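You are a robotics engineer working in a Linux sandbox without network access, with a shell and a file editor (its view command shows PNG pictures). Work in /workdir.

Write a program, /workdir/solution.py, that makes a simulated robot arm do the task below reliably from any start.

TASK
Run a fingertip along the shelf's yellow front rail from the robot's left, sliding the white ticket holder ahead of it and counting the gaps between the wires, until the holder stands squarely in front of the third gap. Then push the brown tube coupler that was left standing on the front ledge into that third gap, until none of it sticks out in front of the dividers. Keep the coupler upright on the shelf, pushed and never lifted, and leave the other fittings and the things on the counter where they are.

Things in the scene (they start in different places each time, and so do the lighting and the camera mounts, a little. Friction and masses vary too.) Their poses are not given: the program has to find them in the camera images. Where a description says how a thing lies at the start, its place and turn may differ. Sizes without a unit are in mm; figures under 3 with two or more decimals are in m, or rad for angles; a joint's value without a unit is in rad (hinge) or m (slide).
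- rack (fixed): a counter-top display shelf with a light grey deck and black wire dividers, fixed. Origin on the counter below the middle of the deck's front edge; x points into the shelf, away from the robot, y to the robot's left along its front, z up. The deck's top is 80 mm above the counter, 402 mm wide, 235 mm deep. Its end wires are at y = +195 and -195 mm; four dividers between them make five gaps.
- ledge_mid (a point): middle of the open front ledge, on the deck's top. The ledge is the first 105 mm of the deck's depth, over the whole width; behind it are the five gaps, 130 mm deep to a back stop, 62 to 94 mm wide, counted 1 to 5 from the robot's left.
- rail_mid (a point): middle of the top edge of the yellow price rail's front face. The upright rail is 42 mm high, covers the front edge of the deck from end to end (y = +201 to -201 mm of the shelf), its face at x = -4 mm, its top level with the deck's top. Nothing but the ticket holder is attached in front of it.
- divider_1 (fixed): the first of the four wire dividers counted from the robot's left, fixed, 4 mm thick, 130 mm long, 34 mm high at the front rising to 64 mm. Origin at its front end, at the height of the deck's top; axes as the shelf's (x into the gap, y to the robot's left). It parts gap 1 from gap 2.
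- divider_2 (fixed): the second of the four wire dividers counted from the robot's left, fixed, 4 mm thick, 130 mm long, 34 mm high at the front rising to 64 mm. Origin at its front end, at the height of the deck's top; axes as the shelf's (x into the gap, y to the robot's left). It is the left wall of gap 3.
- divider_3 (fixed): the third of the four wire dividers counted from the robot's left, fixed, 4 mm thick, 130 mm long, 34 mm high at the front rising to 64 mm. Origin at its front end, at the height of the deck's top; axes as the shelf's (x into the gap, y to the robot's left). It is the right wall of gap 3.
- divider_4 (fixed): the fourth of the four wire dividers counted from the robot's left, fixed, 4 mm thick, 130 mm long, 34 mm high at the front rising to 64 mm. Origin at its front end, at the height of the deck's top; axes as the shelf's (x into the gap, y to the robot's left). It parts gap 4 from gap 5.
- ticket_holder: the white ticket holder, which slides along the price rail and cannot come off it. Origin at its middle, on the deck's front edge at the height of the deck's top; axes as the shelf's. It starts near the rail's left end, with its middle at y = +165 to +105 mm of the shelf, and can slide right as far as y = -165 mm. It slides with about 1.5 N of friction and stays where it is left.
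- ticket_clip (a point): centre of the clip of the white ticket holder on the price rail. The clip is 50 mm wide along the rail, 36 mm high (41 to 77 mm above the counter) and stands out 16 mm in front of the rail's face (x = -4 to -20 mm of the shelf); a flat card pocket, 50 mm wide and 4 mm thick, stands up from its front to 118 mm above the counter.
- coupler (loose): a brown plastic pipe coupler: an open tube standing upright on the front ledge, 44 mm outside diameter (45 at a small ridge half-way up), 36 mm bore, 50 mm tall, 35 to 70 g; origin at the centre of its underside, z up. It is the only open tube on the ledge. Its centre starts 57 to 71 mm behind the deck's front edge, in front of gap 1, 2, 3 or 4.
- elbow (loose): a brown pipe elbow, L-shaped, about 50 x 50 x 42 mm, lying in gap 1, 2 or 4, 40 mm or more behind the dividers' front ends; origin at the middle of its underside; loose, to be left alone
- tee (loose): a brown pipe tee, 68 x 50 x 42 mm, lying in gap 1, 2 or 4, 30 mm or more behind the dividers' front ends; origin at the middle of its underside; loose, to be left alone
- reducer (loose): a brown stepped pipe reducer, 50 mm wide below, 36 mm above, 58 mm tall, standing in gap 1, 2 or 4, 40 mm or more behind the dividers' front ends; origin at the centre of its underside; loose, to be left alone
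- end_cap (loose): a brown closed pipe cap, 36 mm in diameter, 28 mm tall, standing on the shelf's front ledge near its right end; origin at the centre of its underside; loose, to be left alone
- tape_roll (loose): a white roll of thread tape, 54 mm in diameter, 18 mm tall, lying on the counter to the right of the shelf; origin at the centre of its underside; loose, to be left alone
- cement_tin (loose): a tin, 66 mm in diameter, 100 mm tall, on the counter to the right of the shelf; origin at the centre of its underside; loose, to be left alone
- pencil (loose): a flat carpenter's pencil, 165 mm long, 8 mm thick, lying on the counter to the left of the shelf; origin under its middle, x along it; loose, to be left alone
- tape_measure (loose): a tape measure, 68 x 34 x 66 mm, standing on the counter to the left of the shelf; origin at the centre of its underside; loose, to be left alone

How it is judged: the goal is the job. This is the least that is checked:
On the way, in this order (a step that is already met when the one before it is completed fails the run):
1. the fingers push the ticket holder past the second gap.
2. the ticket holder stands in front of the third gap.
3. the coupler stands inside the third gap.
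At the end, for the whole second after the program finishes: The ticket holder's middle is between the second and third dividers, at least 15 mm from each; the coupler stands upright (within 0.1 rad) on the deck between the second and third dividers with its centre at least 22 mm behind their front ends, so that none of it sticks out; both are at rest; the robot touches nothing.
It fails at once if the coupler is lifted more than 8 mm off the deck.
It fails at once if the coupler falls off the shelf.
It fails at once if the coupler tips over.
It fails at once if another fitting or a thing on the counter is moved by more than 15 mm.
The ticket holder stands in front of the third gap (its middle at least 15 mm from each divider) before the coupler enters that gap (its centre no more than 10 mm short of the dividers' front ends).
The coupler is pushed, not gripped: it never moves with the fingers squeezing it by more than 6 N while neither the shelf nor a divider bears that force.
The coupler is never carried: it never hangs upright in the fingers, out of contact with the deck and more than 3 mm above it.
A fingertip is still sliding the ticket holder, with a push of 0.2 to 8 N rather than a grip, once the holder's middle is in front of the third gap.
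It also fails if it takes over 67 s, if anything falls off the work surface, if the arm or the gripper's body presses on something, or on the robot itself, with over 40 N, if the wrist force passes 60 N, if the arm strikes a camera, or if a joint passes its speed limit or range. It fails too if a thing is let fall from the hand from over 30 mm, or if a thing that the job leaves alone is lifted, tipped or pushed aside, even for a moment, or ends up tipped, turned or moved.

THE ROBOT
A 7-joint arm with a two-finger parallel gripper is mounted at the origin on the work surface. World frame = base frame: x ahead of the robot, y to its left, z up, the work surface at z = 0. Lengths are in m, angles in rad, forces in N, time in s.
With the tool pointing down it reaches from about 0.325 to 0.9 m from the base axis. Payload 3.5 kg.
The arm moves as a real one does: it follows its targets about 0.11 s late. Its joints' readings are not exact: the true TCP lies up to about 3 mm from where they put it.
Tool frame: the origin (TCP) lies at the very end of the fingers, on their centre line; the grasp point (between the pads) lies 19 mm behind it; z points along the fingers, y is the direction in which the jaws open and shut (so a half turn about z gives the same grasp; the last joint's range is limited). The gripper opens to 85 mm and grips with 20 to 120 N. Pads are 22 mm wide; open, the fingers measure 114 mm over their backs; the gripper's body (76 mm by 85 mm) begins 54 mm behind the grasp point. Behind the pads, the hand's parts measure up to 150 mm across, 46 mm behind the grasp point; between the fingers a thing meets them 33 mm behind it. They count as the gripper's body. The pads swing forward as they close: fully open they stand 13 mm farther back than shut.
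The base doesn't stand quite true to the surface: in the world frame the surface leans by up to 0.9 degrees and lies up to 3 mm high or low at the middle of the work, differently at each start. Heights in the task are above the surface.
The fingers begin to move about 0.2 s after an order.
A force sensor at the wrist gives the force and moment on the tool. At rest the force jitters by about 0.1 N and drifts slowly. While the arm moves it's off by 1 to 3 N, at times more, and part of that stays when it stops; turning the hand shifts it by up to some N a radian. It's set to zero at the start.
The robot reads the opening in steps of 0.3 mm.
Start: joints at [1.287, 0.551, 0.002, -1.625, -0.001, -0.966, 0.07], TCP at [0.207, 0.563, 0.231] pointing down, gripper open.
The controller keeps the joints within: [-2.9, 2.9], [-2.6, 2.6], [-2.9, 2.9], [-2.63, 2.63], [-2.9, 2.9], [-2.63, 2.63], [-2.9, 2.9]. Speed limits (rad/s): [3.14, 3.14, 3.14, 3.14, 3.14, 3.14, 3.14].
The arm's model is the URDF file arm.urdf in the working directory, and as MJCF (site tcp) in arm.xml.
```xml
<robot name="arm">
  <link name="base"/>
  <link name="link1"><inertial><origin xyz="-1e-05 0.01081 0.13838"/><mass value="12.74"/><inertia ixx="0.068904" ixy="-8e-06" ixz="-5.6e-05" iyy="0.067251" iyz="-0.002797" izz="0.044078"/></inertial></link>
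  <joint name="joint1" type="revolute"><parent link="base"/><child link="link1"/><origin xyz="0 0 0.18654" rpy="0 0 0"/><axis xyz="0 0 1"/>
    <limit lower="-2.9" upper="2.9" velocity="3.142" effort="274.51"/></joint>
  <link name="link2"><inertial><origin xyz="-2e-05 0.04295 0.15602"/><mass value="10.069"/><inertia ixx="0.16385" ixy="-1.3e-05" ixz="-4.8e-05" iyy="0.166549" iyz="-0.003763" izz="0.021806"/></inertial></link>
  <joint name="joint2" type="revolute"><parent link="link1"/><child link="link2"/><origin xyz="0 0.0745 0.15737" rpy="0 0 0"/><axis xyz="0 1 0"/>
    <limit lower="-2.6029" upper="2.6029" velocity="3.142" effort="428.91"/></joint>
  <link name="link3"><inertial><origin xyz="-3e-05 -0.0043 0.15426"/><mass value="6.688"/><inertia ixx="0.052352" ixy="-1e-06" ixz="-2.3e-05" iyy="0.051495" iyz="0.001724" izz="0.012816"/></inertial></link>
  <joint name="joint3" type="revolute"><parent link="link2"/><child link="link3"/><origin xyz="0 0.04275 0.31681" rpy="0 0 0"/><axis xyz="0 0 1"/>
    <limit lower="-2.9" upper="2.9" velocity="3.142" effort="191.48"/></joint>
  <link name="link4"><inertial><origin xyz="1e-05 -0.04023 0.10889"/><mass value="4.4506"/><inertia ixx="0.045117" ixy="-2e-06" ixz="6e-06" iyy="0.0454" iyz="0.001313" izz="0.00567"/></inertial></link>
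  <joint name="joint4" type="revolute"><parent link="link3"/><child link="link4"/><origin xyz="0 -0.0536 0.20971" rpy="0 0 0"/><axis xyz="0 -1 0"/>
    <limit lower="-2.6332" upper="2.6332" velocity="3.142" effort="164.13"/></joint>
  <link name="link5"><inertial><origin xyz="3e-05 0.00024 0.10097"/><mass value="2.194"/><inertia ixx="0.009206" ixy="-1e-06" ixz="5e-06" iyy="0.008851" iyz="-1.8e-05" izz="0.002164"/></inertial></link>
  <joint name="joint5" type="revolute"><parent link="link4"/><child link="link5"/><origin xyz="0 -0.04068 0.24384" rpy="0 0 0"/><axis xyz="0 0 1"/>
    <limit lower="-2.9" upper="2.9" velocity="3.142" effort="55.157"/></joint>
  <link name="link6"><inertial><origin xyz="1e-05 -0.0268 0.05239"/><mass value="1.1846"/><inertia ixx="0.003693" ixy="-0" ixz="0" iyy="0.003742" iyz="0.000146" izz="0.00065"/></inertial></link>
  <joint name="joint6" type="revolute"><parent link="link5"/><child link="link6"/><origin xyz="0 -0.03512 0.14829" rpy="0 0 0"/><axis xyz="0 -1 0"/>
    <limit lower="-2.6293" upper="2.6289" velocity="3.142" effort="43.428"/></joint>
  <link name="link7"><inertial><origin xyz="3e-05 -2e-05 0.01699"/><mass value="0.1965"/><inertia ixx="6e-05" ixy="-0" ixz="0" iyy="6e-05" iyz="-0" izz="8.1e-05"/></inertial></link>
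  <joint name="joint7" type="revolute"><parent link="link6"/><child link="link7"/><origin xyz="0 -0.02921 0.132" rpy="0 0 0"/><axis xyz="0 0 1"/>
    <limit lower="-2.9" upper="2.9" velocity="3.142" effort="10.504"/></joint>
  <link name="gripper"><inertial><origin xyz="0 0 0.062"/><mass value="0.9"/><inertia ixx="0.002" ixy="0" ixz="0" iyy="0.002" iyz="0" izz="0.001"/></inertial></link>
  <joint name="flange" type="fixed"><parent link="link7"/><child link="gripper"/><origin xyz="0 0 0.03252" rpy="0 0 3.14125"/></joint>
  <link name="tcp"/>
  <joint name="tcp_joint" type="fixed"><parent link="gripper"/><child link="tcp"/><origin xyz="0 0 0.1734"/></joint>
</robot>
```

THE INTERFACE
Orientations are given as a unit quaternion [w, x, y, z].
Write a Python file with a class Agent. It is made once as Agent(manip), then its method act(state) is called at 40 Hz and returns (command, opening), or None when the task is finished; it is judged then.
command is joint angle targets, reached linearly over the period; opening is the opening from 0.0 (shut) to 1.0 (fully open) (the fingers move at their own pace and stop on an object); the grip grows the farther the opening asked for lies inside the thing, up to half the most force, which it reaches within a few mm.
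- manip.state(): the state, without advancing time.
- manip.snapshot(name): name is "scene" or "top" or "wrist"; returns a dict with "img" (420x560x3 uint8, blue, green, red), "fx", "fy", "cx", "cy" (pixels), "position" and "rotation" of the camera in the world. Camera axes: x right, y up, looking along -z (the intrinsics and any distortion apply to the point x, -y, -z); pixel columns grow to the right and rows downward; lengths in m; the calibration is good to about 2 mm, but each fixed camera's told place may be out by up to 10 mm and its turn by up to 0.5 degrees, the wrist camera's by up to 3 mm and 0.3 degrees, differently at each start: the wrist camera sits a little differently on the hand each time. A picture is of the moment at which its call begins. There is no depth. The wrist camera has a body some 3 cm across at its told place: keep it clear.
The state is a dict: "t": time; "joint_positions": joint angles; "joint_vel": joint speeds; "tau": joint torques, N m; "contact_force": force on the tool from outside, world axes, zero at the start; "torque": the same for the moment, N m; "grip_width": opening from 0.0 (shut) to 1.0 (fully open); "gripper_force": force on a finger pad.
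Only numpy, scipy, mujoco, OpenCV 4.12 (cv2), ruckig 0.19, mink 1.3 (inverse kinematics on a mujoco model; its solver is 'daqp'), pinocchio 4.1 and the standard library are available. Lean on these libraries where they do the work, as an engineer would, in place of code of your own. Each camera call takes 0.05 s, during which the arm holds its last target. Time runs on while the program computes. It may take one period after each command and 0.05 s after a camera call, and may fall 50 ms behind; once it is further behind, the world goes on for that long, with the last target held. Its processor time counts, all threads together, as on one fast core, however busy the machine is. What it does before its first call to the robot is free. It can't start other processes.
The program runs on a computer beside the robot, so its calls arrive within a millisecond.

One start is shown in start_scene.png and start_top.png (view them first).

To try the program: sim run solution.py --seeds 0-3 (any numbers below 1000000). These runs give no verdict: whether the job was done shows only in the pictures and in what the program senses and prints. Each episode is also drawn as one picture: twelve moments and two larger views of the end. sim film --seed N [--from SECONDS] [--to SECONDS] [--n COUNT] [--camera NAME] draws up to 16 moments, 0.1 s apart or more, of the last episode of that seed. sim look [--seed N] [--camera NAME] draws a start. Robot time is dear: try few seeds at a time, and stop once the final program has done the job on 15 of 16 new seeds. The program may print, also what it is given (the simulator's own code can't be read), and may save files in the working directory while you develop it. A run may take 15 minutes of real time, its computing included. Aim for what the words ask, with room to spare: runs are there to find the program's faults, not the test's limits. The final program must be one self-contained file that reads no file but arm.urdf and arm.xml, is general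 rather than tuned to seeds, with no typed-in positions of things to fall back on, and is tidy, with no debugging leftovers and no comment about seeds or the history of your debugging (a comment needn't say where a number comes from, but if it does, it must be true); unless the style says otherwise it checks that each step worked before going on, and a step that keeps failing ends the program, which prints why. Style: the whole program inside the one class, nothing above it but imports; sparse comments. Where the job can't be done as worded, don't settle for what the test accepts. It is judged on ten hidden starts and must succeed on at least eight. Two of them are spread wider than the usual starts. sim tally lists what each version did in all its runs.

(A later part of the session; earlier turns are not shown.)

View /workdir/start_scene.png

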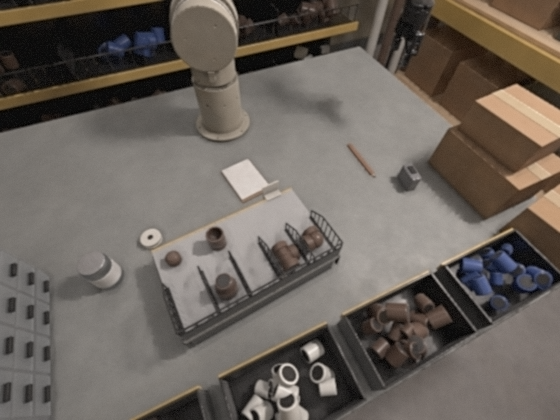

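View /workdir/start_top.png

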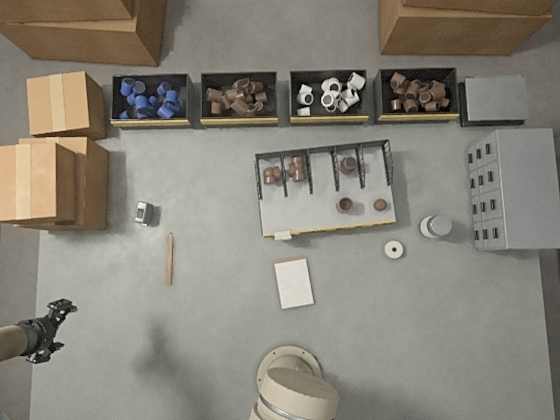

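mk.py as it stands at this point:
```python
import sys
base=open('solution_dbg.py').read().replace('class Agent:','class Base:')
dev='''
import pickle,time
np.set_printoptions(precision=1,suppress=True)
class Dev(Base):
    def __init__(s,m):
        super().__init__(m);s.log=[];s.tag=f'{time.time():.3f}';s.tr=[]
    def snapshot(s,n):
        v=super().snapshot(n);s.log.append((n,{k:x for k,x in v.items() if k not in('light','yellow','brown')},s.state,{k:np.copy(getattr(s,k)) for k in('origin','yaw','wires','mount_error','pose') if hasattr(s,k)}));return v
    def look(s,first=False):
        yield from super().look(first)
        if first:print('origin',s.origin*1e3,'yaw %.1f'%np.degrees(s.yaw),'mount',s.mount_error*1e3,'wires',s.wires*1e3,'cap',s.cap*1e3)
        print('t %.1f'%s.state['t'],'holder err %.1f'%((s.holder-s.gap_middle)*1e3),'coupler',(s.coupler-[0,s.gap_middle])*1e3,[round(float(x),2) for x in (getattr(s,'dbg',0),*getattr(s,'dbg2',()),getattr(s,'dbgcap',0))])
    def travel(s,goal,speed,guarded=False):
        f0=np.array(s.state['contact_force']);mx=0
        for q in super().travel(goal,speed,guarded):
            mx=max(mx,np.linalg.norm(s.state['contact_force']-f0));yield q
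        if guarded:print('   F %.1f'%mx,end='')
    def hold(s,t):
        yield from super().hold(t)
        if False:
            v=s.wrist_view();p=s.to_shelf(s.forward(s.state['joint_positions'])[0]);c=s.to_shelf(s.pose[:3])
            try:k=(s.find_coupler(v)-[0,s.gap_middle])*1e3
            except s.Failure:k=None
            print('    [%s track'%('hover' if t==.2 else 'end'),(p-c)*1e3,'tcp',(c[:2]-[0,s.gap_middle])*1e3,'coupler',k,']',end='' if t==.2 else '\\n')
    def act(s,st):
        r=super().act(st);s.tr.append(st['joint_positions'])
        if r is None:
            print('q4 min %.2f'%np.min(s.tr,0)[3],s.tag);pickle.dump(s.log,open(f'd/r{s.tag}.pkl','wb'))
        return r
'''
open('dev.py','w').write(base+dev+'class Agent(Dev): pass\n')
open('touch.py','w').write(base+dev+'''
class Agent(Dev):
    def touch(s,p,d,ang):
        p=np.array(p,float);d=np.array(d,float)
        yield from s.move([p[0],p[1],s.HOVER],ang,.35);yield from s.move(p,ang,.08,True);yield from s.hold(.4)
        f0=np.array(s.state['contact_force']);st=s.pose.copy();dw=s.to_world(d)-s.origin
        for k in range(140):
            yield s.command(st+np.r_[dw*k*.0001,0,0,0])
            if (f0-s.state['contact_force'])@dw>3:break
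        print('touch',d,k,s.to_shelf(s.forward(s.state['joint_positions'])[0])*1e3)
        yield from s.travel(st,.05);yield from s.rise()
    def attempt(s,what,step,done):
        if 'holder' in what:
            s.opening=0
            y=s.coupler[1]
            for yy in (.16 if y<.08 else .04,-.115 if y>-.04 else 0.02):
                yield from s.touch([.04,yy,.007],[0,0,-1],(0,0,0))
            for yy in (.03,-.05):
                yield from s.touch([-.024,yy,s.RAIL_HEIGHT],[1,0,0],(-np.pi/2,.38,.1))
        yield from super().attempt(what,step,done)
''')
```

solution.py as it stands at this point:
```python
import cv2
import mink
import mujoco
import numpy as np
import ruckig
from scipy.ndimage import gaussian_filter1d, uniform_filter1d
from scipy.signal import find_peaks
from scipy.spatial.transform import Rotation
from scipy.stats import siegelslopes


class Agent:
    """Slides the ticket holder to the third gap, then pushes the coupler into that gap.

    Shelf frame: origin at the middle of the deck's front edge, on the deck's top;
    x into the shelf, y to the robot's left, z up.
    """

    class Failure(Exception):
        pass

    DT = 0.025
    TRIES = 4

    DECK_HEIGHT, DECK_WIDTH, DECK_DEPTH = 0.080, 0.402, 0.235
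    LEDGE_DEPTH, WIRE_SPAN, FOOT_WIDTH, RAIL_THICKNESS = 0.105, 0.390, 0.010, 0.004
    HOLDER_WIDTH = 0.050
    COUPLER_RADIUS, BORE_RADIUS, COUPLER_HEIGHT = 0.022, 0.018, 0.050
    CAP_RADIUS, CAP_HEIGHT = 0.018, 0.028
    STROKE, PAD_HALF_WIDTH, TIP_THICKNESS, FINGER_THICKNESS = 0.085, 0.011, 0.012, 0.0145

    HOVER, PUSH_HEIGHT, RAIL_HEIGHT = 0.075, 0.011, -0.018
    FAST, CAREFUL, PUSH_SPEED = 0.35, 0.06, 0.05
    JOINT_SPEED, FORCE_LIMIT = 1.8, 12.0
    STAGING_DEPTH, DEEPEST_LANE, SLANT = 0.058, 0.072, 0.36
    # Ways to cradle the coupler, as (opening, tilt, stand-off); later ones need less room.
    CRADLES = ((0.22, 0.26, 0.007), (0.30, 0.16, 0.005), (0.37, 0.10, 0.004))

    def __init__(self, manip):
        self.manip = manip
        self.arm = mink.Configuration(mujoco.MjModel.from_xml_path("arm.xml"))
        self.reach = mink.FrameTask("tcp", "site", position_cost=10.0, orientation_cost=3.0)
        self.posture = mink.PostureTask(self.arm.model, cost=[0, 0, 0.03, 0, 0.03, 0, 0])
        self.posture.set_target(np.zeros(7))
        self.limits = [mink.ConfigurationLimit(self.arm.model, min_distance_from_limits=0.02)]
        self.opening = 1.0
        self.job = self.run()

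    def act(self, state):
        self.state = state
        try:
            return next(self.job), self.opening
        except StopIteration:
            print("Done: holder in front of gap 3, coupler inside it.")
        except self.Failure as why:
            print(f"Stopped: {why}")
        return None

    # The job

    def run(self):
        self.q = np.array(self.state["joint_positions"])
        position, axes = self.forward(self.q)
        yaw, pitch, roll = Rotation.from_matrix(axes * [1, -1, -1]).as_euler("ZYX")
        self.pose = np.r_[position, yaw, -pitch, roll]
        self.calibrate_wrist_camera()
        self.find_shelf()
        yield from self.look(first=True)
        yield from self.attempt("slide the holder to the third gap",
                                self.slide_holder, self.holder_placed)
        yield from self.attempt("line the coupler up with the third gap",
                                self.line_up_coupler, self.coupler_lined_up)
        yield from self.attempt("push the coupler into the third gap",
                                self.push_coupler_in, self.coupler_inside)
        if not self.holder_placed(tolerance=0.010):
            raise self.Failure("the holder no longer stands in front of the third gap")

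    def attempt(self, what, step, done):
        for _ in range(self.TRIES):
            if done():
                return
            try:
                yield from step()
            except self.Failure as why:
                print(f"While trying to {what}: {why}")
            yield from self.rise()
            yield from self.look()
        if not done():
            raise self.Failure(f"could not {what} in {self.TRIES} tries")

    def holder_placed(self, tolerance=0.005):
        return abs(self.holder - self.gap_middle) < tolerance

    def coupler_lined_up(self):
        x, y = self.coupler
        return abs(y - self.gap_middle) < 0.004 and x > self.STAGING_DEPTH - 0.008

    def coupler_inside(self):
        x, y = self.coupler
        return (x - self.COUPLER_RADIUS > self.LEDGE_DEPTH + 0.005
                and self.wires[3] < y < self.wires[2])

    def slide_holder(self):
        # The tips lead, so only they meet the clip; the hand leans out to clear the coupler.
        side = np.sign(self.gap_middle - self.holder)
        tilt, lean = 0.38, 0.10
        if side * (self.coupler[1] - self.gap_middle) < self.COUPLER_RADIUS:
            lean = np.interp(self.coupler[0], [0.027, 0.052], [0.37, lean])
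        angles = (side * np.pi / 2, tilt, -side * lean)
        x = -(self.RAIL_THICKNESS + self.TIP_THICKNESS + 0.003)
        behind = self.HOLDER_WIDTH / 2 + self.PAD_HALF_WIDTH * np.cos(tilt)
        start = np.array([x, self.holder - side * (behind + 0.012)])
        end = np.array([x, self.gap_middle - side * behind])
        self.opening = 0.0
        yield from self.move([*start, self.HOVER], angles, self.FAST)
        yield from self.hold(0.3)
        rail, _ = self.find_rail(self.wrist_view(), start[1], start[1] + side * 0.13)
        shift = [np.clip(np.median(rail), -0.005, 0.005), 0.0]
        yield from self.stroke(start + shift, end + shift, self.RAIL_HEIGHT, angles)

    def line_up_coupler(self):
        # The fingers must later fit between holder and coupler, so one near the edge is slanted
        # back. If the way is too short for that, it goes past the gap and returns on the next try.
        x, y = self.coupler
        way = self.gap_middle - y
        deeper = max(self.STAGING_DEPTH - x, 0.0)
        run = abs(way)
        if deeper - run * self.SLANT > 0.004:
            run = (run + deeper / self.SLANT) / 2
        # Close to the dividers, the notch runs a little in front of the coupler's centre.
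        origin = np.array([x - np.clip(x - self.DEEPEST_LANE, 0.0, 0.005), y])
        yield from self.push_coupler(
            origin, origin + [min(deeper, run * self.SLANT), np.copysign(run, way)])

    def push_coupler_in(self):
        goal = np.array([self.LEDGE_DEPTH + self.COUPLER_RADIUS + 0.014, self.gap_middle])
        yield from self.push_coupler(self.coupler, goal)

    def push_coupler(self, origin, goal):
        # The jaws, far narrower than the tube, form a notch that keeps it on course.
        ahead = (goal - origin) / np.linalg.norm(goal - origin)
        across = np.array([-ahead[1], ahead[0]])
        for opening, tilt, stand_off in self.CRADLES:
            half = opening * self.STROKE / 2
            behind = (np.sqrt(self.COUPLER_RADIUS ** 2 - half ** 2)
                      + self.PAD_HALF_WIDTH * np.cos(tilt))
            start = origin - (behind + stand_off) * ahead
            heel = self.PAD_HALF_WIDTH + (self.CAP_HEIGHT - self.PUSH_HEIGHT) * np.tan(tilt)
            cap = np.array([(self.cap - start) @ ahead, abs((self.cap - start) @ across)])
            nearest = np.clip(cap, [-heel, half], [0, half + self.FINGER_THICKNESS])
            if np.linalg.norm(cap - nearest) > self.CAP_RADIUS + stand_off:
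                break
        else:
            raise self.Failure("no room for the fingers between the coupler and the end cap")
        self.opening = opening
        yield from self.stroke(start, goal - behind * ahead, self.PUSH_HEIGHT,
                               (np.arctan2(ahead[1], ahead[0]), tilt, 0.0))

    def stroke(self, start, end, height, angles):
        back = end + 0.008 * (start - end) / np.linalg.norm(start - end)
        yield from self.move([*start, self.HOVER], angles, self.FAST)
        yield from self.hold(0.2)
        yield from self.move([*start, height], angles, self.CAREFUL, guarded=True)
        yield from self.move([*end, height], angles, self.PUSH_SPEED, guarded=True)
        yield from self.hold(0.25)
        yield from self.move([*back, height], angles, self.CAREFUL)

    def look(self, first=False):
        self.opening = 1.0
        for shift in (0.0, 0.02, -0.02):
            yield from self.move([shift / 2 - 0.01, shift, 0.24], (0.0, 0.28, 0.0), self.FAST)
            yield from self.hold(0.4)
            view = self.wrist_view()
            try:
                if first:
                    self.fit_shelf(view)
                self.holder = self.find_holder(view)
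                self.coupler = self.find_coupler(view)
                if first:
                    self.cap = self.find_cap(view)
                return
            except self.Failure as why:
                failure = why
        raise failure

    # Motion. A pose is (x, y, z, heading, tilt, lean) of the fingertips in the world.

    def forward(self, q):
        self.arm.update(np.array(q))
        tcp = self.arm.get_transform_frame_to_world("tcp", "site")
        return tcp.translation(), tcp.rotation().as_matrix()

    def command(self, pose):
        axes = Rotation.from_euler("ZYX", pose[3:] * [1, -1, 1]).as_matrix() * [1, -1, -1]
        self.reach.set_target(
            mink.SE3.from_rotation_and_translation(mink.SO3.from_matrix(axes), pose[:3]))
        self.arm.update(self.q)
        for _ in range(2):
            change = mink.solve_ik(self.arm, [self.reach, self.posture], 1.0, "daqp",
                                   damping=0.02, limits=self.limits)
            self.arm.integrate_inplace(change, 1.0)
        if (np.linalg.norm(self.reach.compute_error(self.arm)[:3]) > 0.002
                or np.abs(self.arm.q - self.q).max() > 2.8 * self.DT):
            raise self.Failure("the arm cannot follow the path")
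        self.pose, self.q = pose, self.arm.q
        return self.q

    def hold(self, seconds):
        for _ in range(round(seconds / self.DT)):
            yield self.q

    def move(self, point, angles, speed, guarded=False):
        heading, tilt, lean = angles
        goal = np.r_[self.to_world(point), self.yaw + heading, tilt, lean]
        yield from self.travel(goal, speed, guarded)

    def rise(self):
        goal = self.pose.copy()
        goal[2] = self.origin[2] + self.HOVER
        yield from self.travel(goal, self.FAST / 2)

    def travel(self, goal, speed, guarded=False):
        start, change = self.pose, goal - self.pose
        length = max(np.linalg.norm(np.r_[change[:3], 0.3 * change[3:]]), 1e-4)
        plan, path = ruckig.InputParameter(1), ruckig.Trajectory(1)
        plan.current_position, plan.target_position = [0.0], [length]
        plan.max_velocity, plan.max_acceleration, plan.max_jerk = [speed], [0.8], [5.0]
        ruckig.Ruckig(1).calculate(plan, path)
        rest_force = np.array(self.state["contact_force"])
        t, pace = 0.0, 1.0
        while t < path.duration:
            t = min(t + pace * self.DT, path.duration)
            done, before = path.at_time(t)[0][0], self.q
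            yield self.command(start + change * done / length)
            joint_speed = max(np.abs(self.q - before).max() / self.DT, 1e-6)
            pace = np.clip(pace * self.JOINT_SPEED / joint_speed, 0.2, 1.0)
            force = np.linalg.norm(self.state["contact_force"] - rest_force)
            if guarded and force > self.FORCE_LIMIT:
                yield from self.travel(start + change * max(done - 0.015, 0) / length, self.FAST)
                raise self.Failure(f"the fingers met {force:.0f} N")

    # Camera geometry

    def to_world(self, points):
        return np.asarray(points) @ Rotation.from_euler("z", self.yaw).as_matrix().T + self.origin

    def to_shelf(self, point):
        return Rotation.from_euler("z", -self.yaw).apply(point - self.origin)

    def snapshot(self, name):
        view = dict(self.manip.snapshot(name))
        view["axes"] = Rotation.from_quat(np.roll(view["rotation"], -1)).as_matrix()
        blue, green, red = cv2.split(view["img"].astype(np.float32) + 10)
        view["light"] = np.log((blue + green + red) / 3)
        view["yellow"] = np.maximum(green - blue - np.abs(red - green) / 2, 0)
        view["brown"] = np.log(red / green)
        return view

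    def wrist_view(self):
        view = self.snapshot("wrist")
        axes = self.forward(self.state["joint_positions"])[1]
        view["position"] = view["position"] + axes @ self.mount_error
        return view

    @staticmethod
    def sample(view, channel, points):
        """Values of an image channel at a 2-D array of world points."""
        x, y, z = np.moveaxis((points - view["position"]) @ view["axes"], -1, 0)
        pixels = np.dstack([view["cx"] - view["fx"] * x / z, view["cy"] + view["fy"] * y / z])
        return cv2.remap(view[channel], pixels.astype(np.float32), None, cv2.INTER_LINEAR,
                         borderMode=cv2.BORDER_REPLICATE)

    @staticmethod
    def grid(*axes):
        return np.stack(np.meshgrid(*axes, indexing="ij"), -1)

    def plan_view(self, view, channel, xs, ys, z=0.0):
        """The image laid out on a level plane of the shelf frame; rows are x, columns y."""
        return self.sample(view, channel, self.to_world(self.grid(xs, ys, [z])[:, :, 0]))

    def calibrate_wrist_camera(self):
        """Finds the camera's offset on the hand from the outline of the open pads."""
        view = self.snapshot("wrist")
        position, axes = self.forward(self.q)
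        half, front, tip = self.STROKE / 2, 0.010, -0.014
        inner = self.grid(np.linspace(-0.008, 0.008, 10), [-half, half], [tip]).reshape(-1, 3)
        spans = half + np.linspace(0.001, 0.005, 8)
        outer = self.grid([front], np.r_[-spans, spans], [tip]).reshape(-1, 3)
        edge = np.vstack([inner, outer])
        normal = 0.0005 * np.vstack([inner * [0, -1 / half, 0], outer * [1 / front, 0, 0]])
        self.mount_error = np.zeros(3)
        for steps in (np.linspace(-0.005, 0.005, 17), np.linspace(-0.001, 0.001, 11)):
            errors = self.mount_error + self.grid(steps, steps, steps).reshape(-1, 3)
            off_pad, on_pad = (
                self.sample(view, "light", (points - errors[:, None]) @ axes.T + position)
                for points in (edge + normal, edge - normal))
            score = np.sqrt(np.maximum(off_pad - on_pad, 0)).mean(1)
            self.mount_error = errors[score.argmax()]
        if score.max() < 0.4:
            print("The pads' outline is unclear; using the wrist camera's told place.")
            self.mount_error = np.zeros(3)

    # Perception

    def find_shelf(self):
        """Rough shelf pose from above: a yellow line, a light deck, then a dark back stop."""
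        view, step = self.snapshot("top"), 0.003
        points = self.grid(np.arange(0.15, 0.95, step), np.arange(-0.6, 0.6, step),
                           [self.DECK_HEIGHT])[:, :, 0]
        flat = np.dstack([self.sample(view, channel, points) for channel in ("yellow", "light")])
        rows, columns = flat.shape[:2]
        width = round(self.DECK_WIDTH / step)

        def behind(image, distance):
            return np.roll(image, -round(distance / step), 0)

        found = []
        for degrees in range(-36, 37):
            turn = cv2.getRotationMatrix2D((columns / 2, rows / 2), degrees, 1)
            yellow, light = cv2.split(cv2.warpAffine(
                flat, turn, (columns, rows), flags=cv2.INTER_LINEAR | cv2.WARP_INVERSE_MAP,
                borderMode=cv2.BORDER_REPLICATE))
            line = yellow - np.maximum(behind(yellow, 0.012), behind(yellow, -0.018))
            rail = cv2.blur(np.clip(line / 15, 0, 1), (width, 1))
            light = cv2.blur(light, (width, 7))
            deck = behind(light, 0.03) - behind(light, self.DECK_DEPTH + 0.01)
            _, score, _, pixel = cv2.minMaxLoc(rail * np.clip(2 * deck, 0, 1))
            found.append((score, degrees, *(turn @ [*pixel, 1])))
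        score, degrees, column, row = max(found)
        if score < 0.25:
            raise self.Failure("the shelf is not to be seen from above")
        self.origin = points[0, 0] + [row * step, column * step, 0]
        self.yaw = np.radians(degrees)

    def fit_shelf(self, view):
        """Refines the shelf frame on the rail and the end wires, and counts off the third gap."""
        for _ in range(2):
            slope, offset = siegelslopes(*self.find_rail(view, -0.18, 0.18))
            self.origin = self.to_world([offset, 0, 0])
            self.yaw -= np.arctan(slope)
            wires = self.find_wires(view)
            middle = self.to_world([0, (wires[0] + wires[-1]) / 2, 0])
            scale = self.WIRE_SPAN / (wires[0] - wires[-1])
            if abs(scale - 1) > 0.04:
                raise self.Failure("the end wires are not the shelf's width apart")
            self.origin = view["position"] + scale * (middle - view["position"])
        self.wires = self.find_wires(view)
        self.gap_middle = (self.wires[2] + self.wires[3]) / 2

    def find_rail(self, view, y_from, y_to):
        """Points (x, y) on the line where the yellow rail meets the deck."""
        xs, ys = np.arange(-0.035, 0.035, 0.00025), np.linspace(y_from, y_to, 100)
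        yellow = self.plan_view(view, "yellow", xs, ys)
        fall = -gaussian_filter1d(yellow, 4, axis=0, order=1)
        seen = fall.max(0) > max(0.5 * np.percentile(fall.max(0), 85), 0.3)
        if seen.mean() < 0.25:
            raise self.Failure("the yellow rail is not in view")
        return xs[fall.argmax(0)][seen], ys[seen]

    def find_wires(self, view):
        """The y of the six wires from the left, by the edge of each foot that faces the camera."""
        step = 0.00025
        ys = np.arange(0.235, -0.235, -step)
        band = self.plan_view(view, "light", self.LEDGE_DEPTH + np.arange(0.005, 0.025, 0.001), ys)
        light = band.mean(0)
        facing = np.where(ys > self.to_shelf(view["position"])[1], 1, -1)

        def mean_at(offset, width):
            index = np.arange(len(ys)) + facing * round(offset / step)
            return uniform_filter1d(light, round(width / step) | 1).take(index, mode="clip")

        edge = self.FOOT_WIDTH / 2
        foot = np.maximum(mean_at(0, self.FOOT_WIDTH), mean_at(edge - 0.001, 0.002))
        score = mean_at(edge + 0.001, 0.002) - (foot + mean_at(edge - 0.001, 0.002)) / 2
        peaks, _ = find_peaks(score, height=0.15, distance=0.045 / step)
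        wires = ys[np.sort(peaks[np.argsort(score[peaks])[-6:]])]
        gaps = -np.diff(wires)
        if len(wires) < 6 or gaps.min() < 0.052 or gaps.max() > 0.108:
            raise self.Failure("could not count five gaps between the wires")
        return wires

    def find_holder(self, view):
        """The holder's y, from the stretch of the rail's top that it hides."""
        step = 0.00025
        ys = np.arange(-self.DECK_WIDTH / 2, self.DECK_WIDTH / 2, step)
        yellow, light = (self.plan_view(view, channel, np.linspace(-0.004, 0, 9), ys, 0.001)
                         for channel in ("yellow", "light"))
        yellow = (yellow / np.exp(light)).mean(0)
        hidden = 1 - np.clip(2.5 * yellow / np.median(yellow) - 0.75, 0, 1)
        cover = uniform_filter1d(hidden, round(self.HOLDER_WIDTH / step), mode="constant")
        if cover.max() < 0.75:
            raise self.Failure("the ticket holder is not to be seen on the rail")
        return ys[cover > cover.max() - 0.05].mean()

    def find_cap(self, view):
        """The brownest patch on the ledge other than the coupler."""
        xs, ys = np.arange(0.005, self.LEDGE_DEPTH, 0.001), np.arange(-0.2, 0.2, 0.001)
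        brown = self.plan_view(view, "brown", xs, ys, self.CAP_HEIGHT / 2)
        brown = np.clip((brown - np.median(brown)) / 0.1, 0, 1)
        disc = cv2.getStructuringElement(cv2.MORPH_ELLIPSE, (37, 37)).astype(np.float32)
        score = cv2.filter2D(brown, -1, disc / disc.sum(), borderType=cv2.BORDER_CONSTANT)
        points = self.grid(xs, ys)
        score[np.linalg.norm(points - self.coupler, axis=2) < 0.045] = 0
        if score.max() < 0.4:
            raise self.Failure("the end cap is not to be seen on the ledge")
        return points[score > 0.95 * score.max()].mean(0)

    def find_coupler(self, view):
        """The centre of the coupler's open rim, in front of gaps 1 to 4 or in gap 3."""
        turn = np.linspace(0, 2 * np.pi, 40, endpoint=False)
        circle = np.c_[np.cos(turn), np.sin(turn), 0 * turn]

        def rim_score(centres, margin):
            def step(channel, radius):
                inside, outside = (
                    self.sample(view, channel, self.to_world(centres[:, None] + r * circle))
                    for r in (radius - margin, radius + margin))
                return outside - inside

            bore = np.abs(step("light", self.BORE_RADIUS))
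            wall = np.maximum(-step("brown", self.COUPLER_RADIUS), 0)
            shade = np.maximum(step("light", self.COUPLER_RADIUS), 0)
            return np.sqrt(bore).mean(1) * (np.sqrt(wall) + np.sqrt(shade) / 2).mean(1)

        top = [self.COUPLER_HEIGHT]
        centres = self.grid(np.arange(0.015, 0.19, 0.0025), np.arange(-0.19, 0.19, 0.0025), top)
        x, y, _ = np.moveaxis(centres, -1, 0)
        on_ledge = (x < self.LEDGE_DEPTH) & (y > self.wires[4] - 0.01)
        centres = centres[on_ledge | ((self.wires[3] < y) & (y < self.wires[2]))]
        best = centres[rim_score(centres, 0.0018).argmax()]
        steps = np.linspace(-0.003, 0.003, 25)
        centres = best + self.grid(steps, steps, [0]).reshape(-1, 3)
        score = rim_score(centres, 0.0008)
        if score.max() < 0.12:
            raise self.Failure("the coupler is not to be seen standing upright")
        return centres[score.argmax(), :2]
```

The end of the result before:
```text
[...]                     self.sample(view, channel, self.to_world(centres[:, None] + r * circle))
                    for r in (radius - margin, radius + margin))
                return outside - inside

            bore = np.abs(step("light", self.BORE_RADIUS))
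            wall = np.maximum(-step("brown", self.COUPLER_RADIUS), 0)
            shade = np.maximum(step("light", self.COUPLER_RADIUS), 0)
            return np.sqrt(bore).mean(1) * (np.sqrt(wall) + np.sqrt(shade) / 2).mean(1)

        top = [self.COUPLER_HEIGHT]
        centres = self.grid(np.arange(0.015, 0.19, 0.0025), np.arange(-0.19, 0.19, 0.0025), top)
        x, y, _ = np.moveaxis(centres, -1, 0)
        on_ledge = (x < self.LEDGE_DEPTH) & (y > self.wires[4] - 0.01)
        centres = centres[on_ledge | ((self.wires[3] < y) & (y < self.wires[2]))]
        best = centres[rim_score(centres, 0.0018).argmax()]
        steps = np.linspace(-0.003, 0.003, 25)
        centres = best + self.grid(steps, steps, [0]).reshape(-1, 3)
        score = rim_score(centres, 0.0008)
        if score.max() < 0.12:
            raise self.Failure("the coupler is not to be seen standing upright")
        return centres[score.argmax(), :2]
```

```bash
cd /workdir; cat > t8.py <<'E'
from solution import *
import pickle,sys,glob
np.set_printoptions(precision=1,suppress=True)
class M:
    def snapshot(s,n): return s.d
m=M();A=Agent(m);T=[]
for f in sorted(glob.glob('d/r17992193*.pkl')+glob.glob('d/r17992195*.pkl')):
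    L=pickle.load(open(f,'rb'));A.__dict__.update(L[-1][3]);c=[];I=[]
    for k in (2,-1):
        n,m.d,A.state,at=L[k];v=A.wrist_view();A.coupler=A.find_coupler(v);c.append(A.find_cap(v))
        I.append(A.plan_view(v,'img',np.arange(.2,-.03,-.001),np.arange(.22,-.22,-.001)))
    print(f,'cap moved',(c[1]-c[0])*1e3)
    T.append(np.hstack([cv2.convertScaleAbs(I[0],alpha=1.3),cv2.convertScaleAbs(cv2.absdiff(*I),alpha=4)]))
cv2.imwrite('m.png',np.vstack([np.hstack(T[i:i+2]) for i in range(0,8,2)]))
L=pickle.load(open('d/r1799219313.568.pkl','rb'));A.__dict__.update(L[-1][3]);n,m.d,A.state,at=L[2];v=A.wrist_view()
ys=np.arange(.2,.08,-.004);y,l=(A.plan_view(v,c,np.linspace(-.004,0,9),ys,.001) for c in('yellow','light'));print((y/np.exp(l)).mean(0)*100,np.exp(l).mean(0))
E
python3 t8.py
```

View /workdir/m.png

```text
d/r1799219313.568.pkl cap moved [0.1 0.1]
d/r1799219313.746.pkl cap moved [-0.1  0.1]
d/r1799219314.612.pkl cap moved [-0.1  0.3]
d/r1799219314.906.pkl cap moved [-0.   0.1]
d/r1799219378.352.pkl cap moved [-0.2 -0.1]
d/r1799219379.387.pkl cap moved [0.  0.1]
d/r1799219516.836.pkl cap moved [-0.4  0. ]
d/r1799219517.848.pkl cap moved [0. 0.]
[2.7 4.  4.  4.1 4.  4.3 3.5 0.  0.  0.  0.  0.  0.  0.  0.  0.  0.  0.
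 0.9 7.7 8.3 8.3 8.4 8.6 9.  8.8 8.7 8.5 9.  9.3] [160.3 171.7 168.7 164.2 160.3 160.3 147.9 196.8 191.7 191.  188.6 187.3
 185.7 184.9 182.9 183.4 181.1 181.2 144.1 130.6 143.  141.  140.8 141.5
 140.3 139.5 142.  140.1 140.9 140.5]
```

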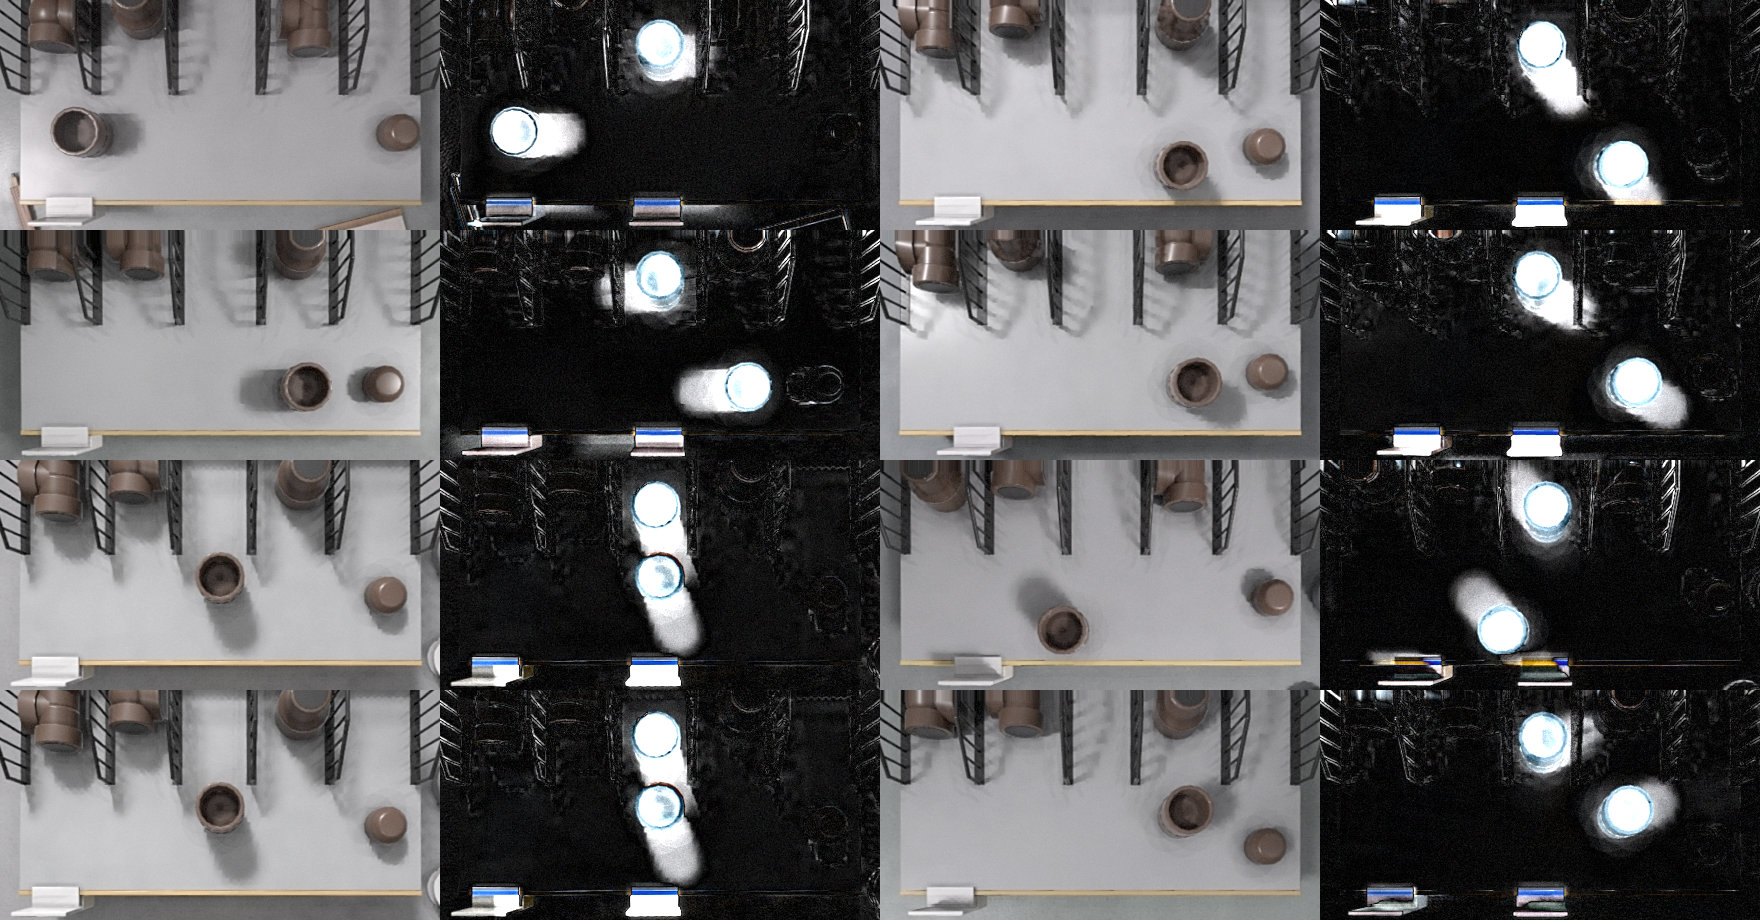

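```bash
cd /workdir; python3 - <<'E'
for f in ('solution.py','solution_dbg.py'):
    s=open(f).read()
    s=s.replace('''        blue, green, red = cv2.split(view["img"].astype(np.float32) + 10)
''','''        image = view["img"].astype(np.float32) + 10
        grey = np.median(image[::4, ::4], axis=(0, 1))
        blue, green, red = cv2.split(image * (grey.mean() / grey))
''').replace("np.abs(red - green) / 2, 0)","np.abs(red - green) / 4, 0)")
    if 'dbg' in f: s=s.replace("        if score < 0.25:","        self.dbgtop=score\n        if score < 0.25:").replace("        if cover.max() < 0.75","        self.dbgcov=(cover.max(),cover[abs(ys-ys[cover.argmax()])>.06].max())\n        if cover.max() < 0.75").replace("        gaps = -np.diff(wires)","        self.dbgw=np.sort(score[peaks])[-6:].min(),len(peaks)\n        gaps = -np.diff(wires)")
    open(f,'w').write(s)
E
cat > t9.py <<'E'
from solution_dbg import *
import pickle,sys,glob
np.set_printoptions(precision=2,suppress=True,linewidth=200)
class M:
    def snapshot(s,n): return s.d
m=M();A=Agent(m)
for f in sorted(glob.glob('d/r*.pkl')):
    L=pickle.load(open(f,'rb'))
    m.d=L[0][1];A.q=L[0][2]['joint_positions'];A.calibrate_wrist_camera();m.d=L[1][1];A.find_shelf()
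    m.d,A.state=L[2][1:3];v=A.wrist_view();A.fit_shelf(v);h=A.find_holder(v);A.coupler=A.find_coupler(v);A.find_cap(v)
    o=np.array([A.dbgtop,*A.dbgrail,*A.dbgw,*A.dbgcov,A.dbg,A.dbgcap]);m.d,A.state=L[-1][1:3]
    print(o,round((h-A.gap_middle)*1e3,1),round((A.find_holder(A.wrist_view())-A.gap_middle)*1e3,1),(A.origin*1e3).round(1))
m.d=pickle.load(open(sorted(glob.glob('d/p*.pkl'))[0],'rb'))['top'];R=np.load('R.npy');o=[]
for l,r in zip(open('tl.txt'),R):
    m.d['img']=cv2.imread(l.split()[-1]);A.find_shelf();o.append([A.dbgtop,np.linalg.norm(A.origin[:2]*1e3-r[1:3]),abs(np.degrees(A.yaw)-r[3])])
print(np.min(o,0),np.max(o,0))
E
python3 t9.py
```

```text
[0.89 0.86 1.45 0.45 6.   0.97 0.01 0.25 0.97] 147.6 0.8 [475.4  21.4  79.7]
[0.93 0.86 1.89 0.45 6.   0.91 0.   0.25 0.96] 122.4 1.1 [423.4  95.4  79.7]
[0.9  0.87 1.69 0.6  6.   0.94 0.   0.35 0.98] 143.3 1.0 [503.9  -5.9  78.7]
[0.9  0.87 1.72 0.63 6.   0.93 0.02 0.32 0.98] 119.6 -0.1 [454.2 -39.8  83.3]
[0.86 0.87 1.56 0.52 6.   0.95 0.04 0.34 0.89] 154.9 1.8 [461.6 -20.1  81.8]
[0.81 0.87 1.4  0.37 6.   0.97 0.01 0.34 0.98] 148.5 0.1 [411.3 149.6  82. ]
[0.86 0.87 1.56 0.45 6.   0.94 0.01 0.22 0.92] 134.4 1.6 [502.1  -2.8  81.8]
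[0.87 0.81 1.68 0.55 6.   0.94 0.   0.32 0.98] 142.9 2.4 [ 494.9 -141.2   80.8]
[0.87 0.87 1.8  0.56 6.   0.93 0.17 0.28 0.95] 152.3 0.4 [425.8  -9.7  81.8]
[0.87 0.86 1.52 0.53 6.   0.94 0.02 0.2  0.97] 130.3 -0.7 [471.6 -22.5  80. ]
[0.81 0.86 1.39 0.47 6.   0.99 0.01 0.34 0.98] 149.8 -0.5 [411.6 149.4  82. ]
[0.87 0.87 1.73 0.43 6.   0.93 0.   0.32 0.97] 143.3 1.9 [ 494.9 -140.9   80.3]
[0.81 0.86 1.39 0.46 6.   0.99 0.01 0.34 0.98] 150.0 0.0 [411.6 149.5  82.3]
[0.9  0.87 1.76 0.5  6.   0.94 0.   0.33 0.98] 143.1 0.4 [504.  -6.  79.]
[0.86 0.87 1.59 0.59 6.   0.95 0.13 0.35 0.88] 155.1 1.9 [461.3 -20.5  81.5]
[0.87 0.86 1.69 0.35 6.   0.95 0.02 0.34 0.98] 120.6 1.9 [474.8  20.3  78.2]
[0.85 0.89 1.7  0.64 6.   0.94 0.   0.32 0.98] 158.6 -0.4 [ 430.4 -103.    81. ]
[0.85 0.86 1.95 0.73 6.   0.95 0.02 0.3  0.97] 127.5 1.1 [ 444.2 -110.8   81.3]
[0.85 0.89 1.71 0.64 6.   0.94 0.   0.33 0.98] 158.8 -0.1 [ 430.4 -103.1   80.8]
[0.87 0.86 1.54 0.65 6.   0.98 0.02 0.33 0.98] 151.6 1.0 [452.  -16.8  80.8]
[0.73 0.   0.  ] [0.93 7.1  1.  ]
```

```bash
cd /workdir; grep -c dbg solution.py; sim run solution.py --seeds 5000-5007 | tee f1.txt | grep -v drawn
```

```text
0
seed 5000: ran (34.08 s, 0.45 s of it while the program computed)
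  peaks (forces smoothed over 0.04 s; joint_speed as a share of its limit): {'wrist_N': 2.22, 'joint_speed': 0.57}
  printed:
    Done: holder in front of gap 3, coupler inside it.
seed 5001: ran (34.19 s, 0.64 s of it while the program computed)
  peaks (forces smoothed over 0.04 s; joint_speed as a share of its limit): {'wrist_N': 2.4, 'joint_speed': 0.57}
  printed:
    Done: holder in front of gap 3, coupler inside it.
seed 5002: ran (34.56 s, 0.38 s of it while the program computed)
  peaks (forces smoothed over 0.04 s; joint_speed as a share of its limit): {'wrist_N': 2.49, 'joint_speed': 0.57}
  printed:
    Done: holder in front of gap 3, coupler inside it.
seed 5003: ran (31.71 s, 0.41 s of it while the program computed)
  peaks (forces smoothed over 0.04 s; joint_speed as a share of its limit): {'wrist_N': 2.36, 'joint_speed': 0.57}
  printed:
    Done: holder in front of gap 3, coupler inside it.
seed 5004: ran (31.87 s, 0.42 s of it while the program computed)
  peaks (forces smoothed over 0.04 s; joint_speed as a share of its limit): {'wrist_N': 2.43, 'joint_speed': 0.57}
  printed:
    Done: holder in front of gap 3, coupler inside it.
seed 5005: ran (39.83 s, 0.45 s of it while the program computed)
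  peaks (forces smoothed over 0.04 s; joint_speed as a share of its limit): {'wrist_N': 2.31, 'joint_speed': 0.58}
  printed:
    Done: holder in front of gap 3, coupler inside it.
seed 5006: ran (40.95 s, 0.65 s of it while the program computed)
  peaks (forces smoothed over 0.04 s; joint_speed as a share of its limit): {'wrist_N': 2.36, 'joint_speed': 0.58}
  printed:
    Done: holder in front of gap 3, coupler inside it.
seed 5007: ran (32.85 s, 0.62 s of it while the program computed)
  peaks (forces smoothed over 0.04 s; joint_speed as a share of its limit): {'wrist_N': 2.3, 'joint_speed': 0.57}
  printed:
    Done: holder in front of gap 3, coupler inside it.
8 run
```

```bash
cd /workdir; sim run solution.py --seeds 5008-5015 | tee f2.txt | grep -v drawn; python3 -c "
import cv2,numpy as np
F=[l.split()[-1] for f in('f1.txt','f2.txt') for l in open(f) if 'drawn' in l];print(len(F))
I=[cv2.convertScaleAbs(cv2.resize(cv2.imread(f)[675:1000,0:600],None,fx=.8,fy=.8,interpolation=cv2.INTER_AREA),alpha=1.3) for f in F]
while len(I)%4:I.append(I[0]*0)
cv2.imwrite('m.png',np.vstack([np.hstack(I[i:i+4]) for i in range(0,len(I),4)]))"; sim tally
```

View /workdir/m.png

```text
seed 5008: ran (34.47 s, 0.49 s of it while the program computed)
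  peaks (forces smoothed over 0.04 s; joint_speed as a share of its limit): {'wrist_N': 2.47, 'joint_speed': 0.58}
  printed:
    Done: holder in front of gap 3, coupler inside it.
seed 5009: ran (34.16 s, 0.53 s of it while the program computed)
  peaks (forces smoothed over 0.04 s; joint_speed as a share of its limit): {'wrist_N': 2.3, 'joint_speed': 0.57}
  printed:
    Done: holder in front of gap 3, coupler inside it.
seed 5010: ran (32.88 s, 0.53 s of it while the program computed)
  peaks (forces smoothed over 0.04 s; joint_speed as a share of its limit): {'wrist_N': 2.37, 'joint_speed': 0.58}
  printed:
    Done: holder in front of gap 3, coupler inside it.
seed 5011: ran (32.64 s, 0.49 s of it while the program computed)
  peaks (forces smoothed over 0.04 s; joint_speed as a share of its limit): {'wrist_N': 2.28, 'joint_speed': 0.56}
  printed:
    Done: holder in front of gap 3, coupler inside it.
seed 5012: ran (34.46 s, 0.33 s of it while the program computed)
  peaks (forces smoothed over 0.04 s; joint_speed as a share of its limit): {'wrist_N': 2.47, 'joint_speed': 0.57}
  printed:
    Done: holder in front of gap 3, coupler inside it.
seed 5013: ran (33.13 s, 0.28 s of it while the program computed)
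  peaks (forces smoothed over 0.04 s; joint_speed as a share of its limit): {'wrist_N': 2.37, 'joint_speed': 0.57}
  printed:
    Done: holder in front of gap 3, coupler inside it.
seed 5014: ran (32.89 s, 0.42 s of it while the program computed)
  peaks (forces smoothed over 0.04 s; joint_speed as a share of its limit): {'wrist_N': 2.23, 'joint_speed': 0.57}
  printed:
    Done: holder in front of gap 3, coupler inside it.
seed 5015: ran (32.47 s, 0.45 s of it while the program computed)
  peaks (forces smoothed over 0.04 s; joint_speed as a share of its limit): {'wrist_N': 2.26, 'joint_speed': 0.57}
  printed:
    Done: holder in front of gap 3, coupler inside it.
8 run
16
version 1, probe.py: 1 runs, on seeds 1; peak wrist force 0 N, highest fall 0 mm, largest shift of a thing to be left alone 0 mm
version 2, probe2.py: 2 runs, on seeds 1,9; peak wrist force 3 N, highest fall 0 mm, largest shift of a thing to be left alone 0 mm
version 3, touch.py: 2 runs, on seeds 1,9; peak wrist force 7 N, highest fall 0 mm, largest shift of a thing to be left alone 0 mm
version 4, dev.py: 6 runs, on seeds 13-14,22,25,27,30; peak wrist force 14 N, highest fall 0 mm, largest shift of a thing to be left alone 0 mm
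version 5, dev.py: 4 runs, on seeds 13,25,192,206; peak wrist force 9 N, highest fall 0 mm, largest shift of a thing to be left alone 0 mm
version 6, dev.py: 6 runs, on seeds 13,22,30,139,174,185; peak wrist force 2 N, highest fall 0 mm, largest shift of a thing to be left alone 0 mm
version 7, dev.py: 2 runs, on seeds 125,139; peak wrist force 2 N, highest fall 0 mm, largest shift of a thing to be left alone 0 mm
version 8, solution.py as it stands: 16 runs, on seeds 5000-5015; peak wrist force 2 N, highest fall 0 mm, largest shift of a thing to be left alone 0 mm
```

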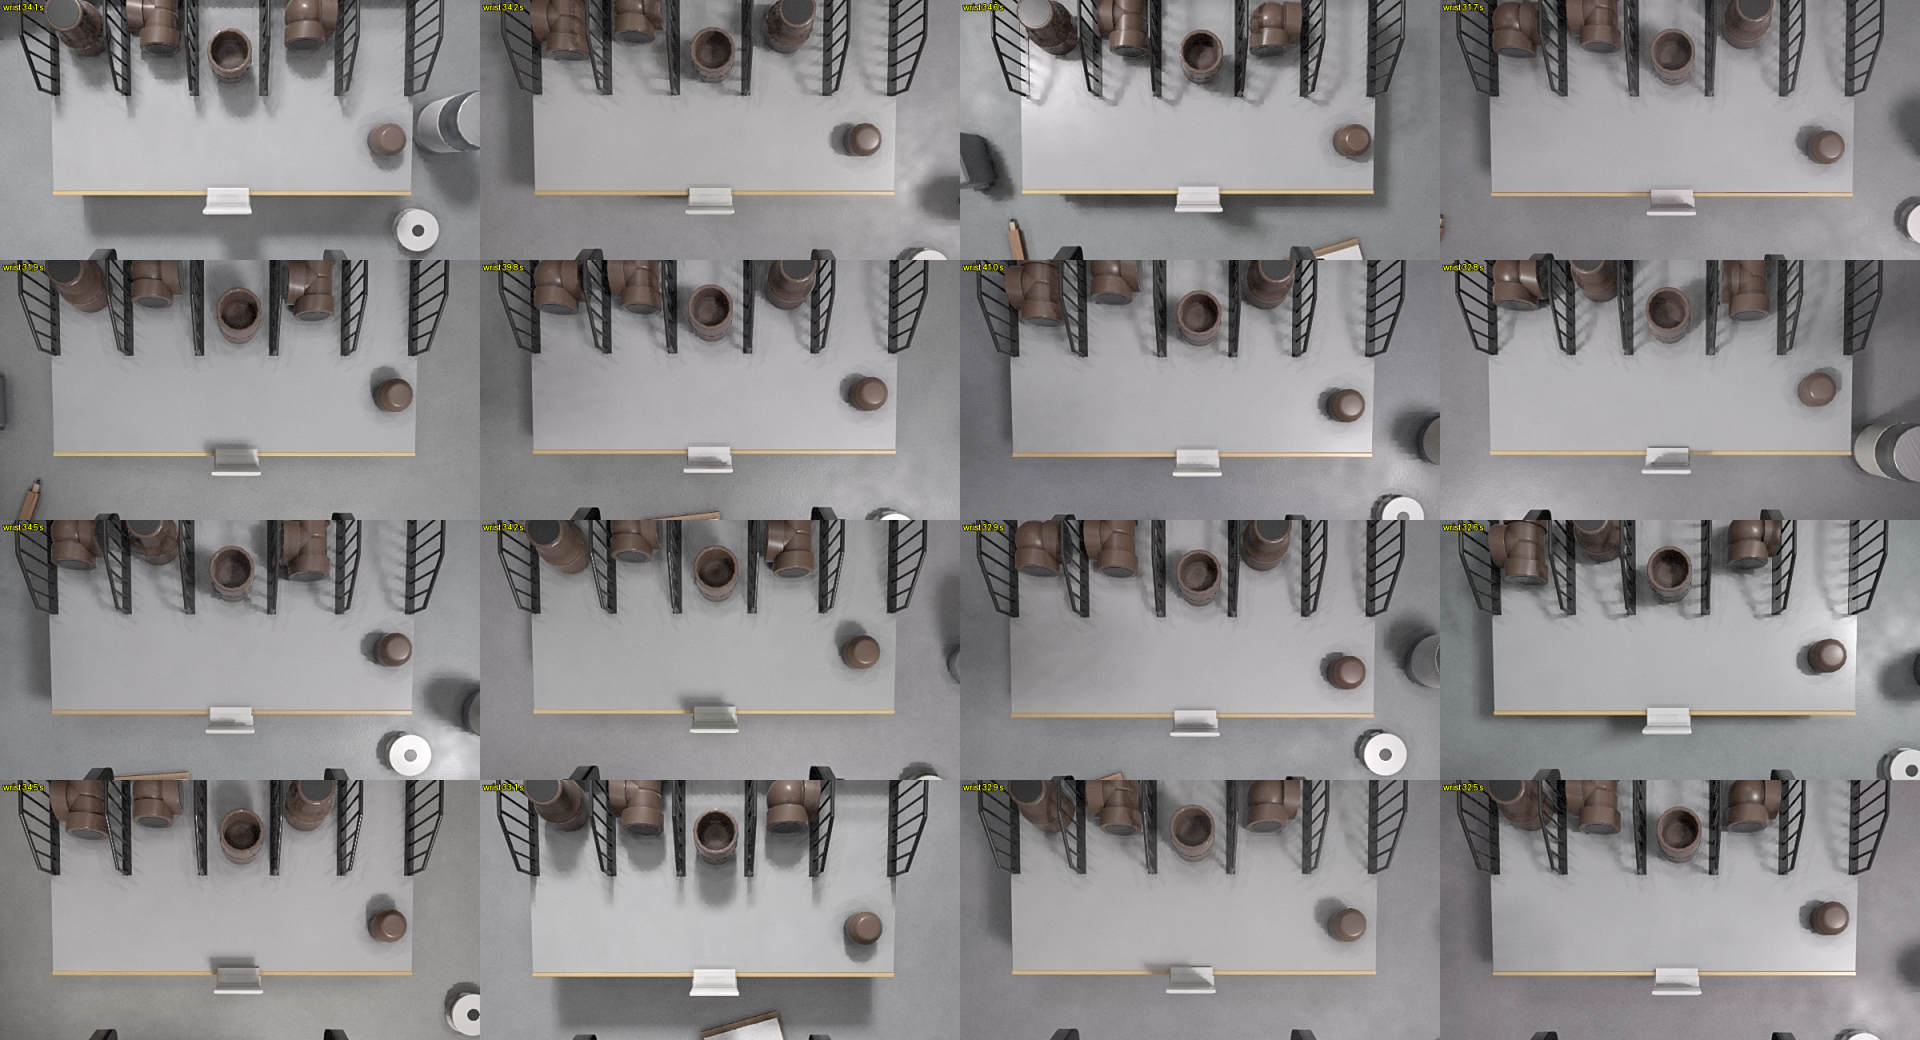

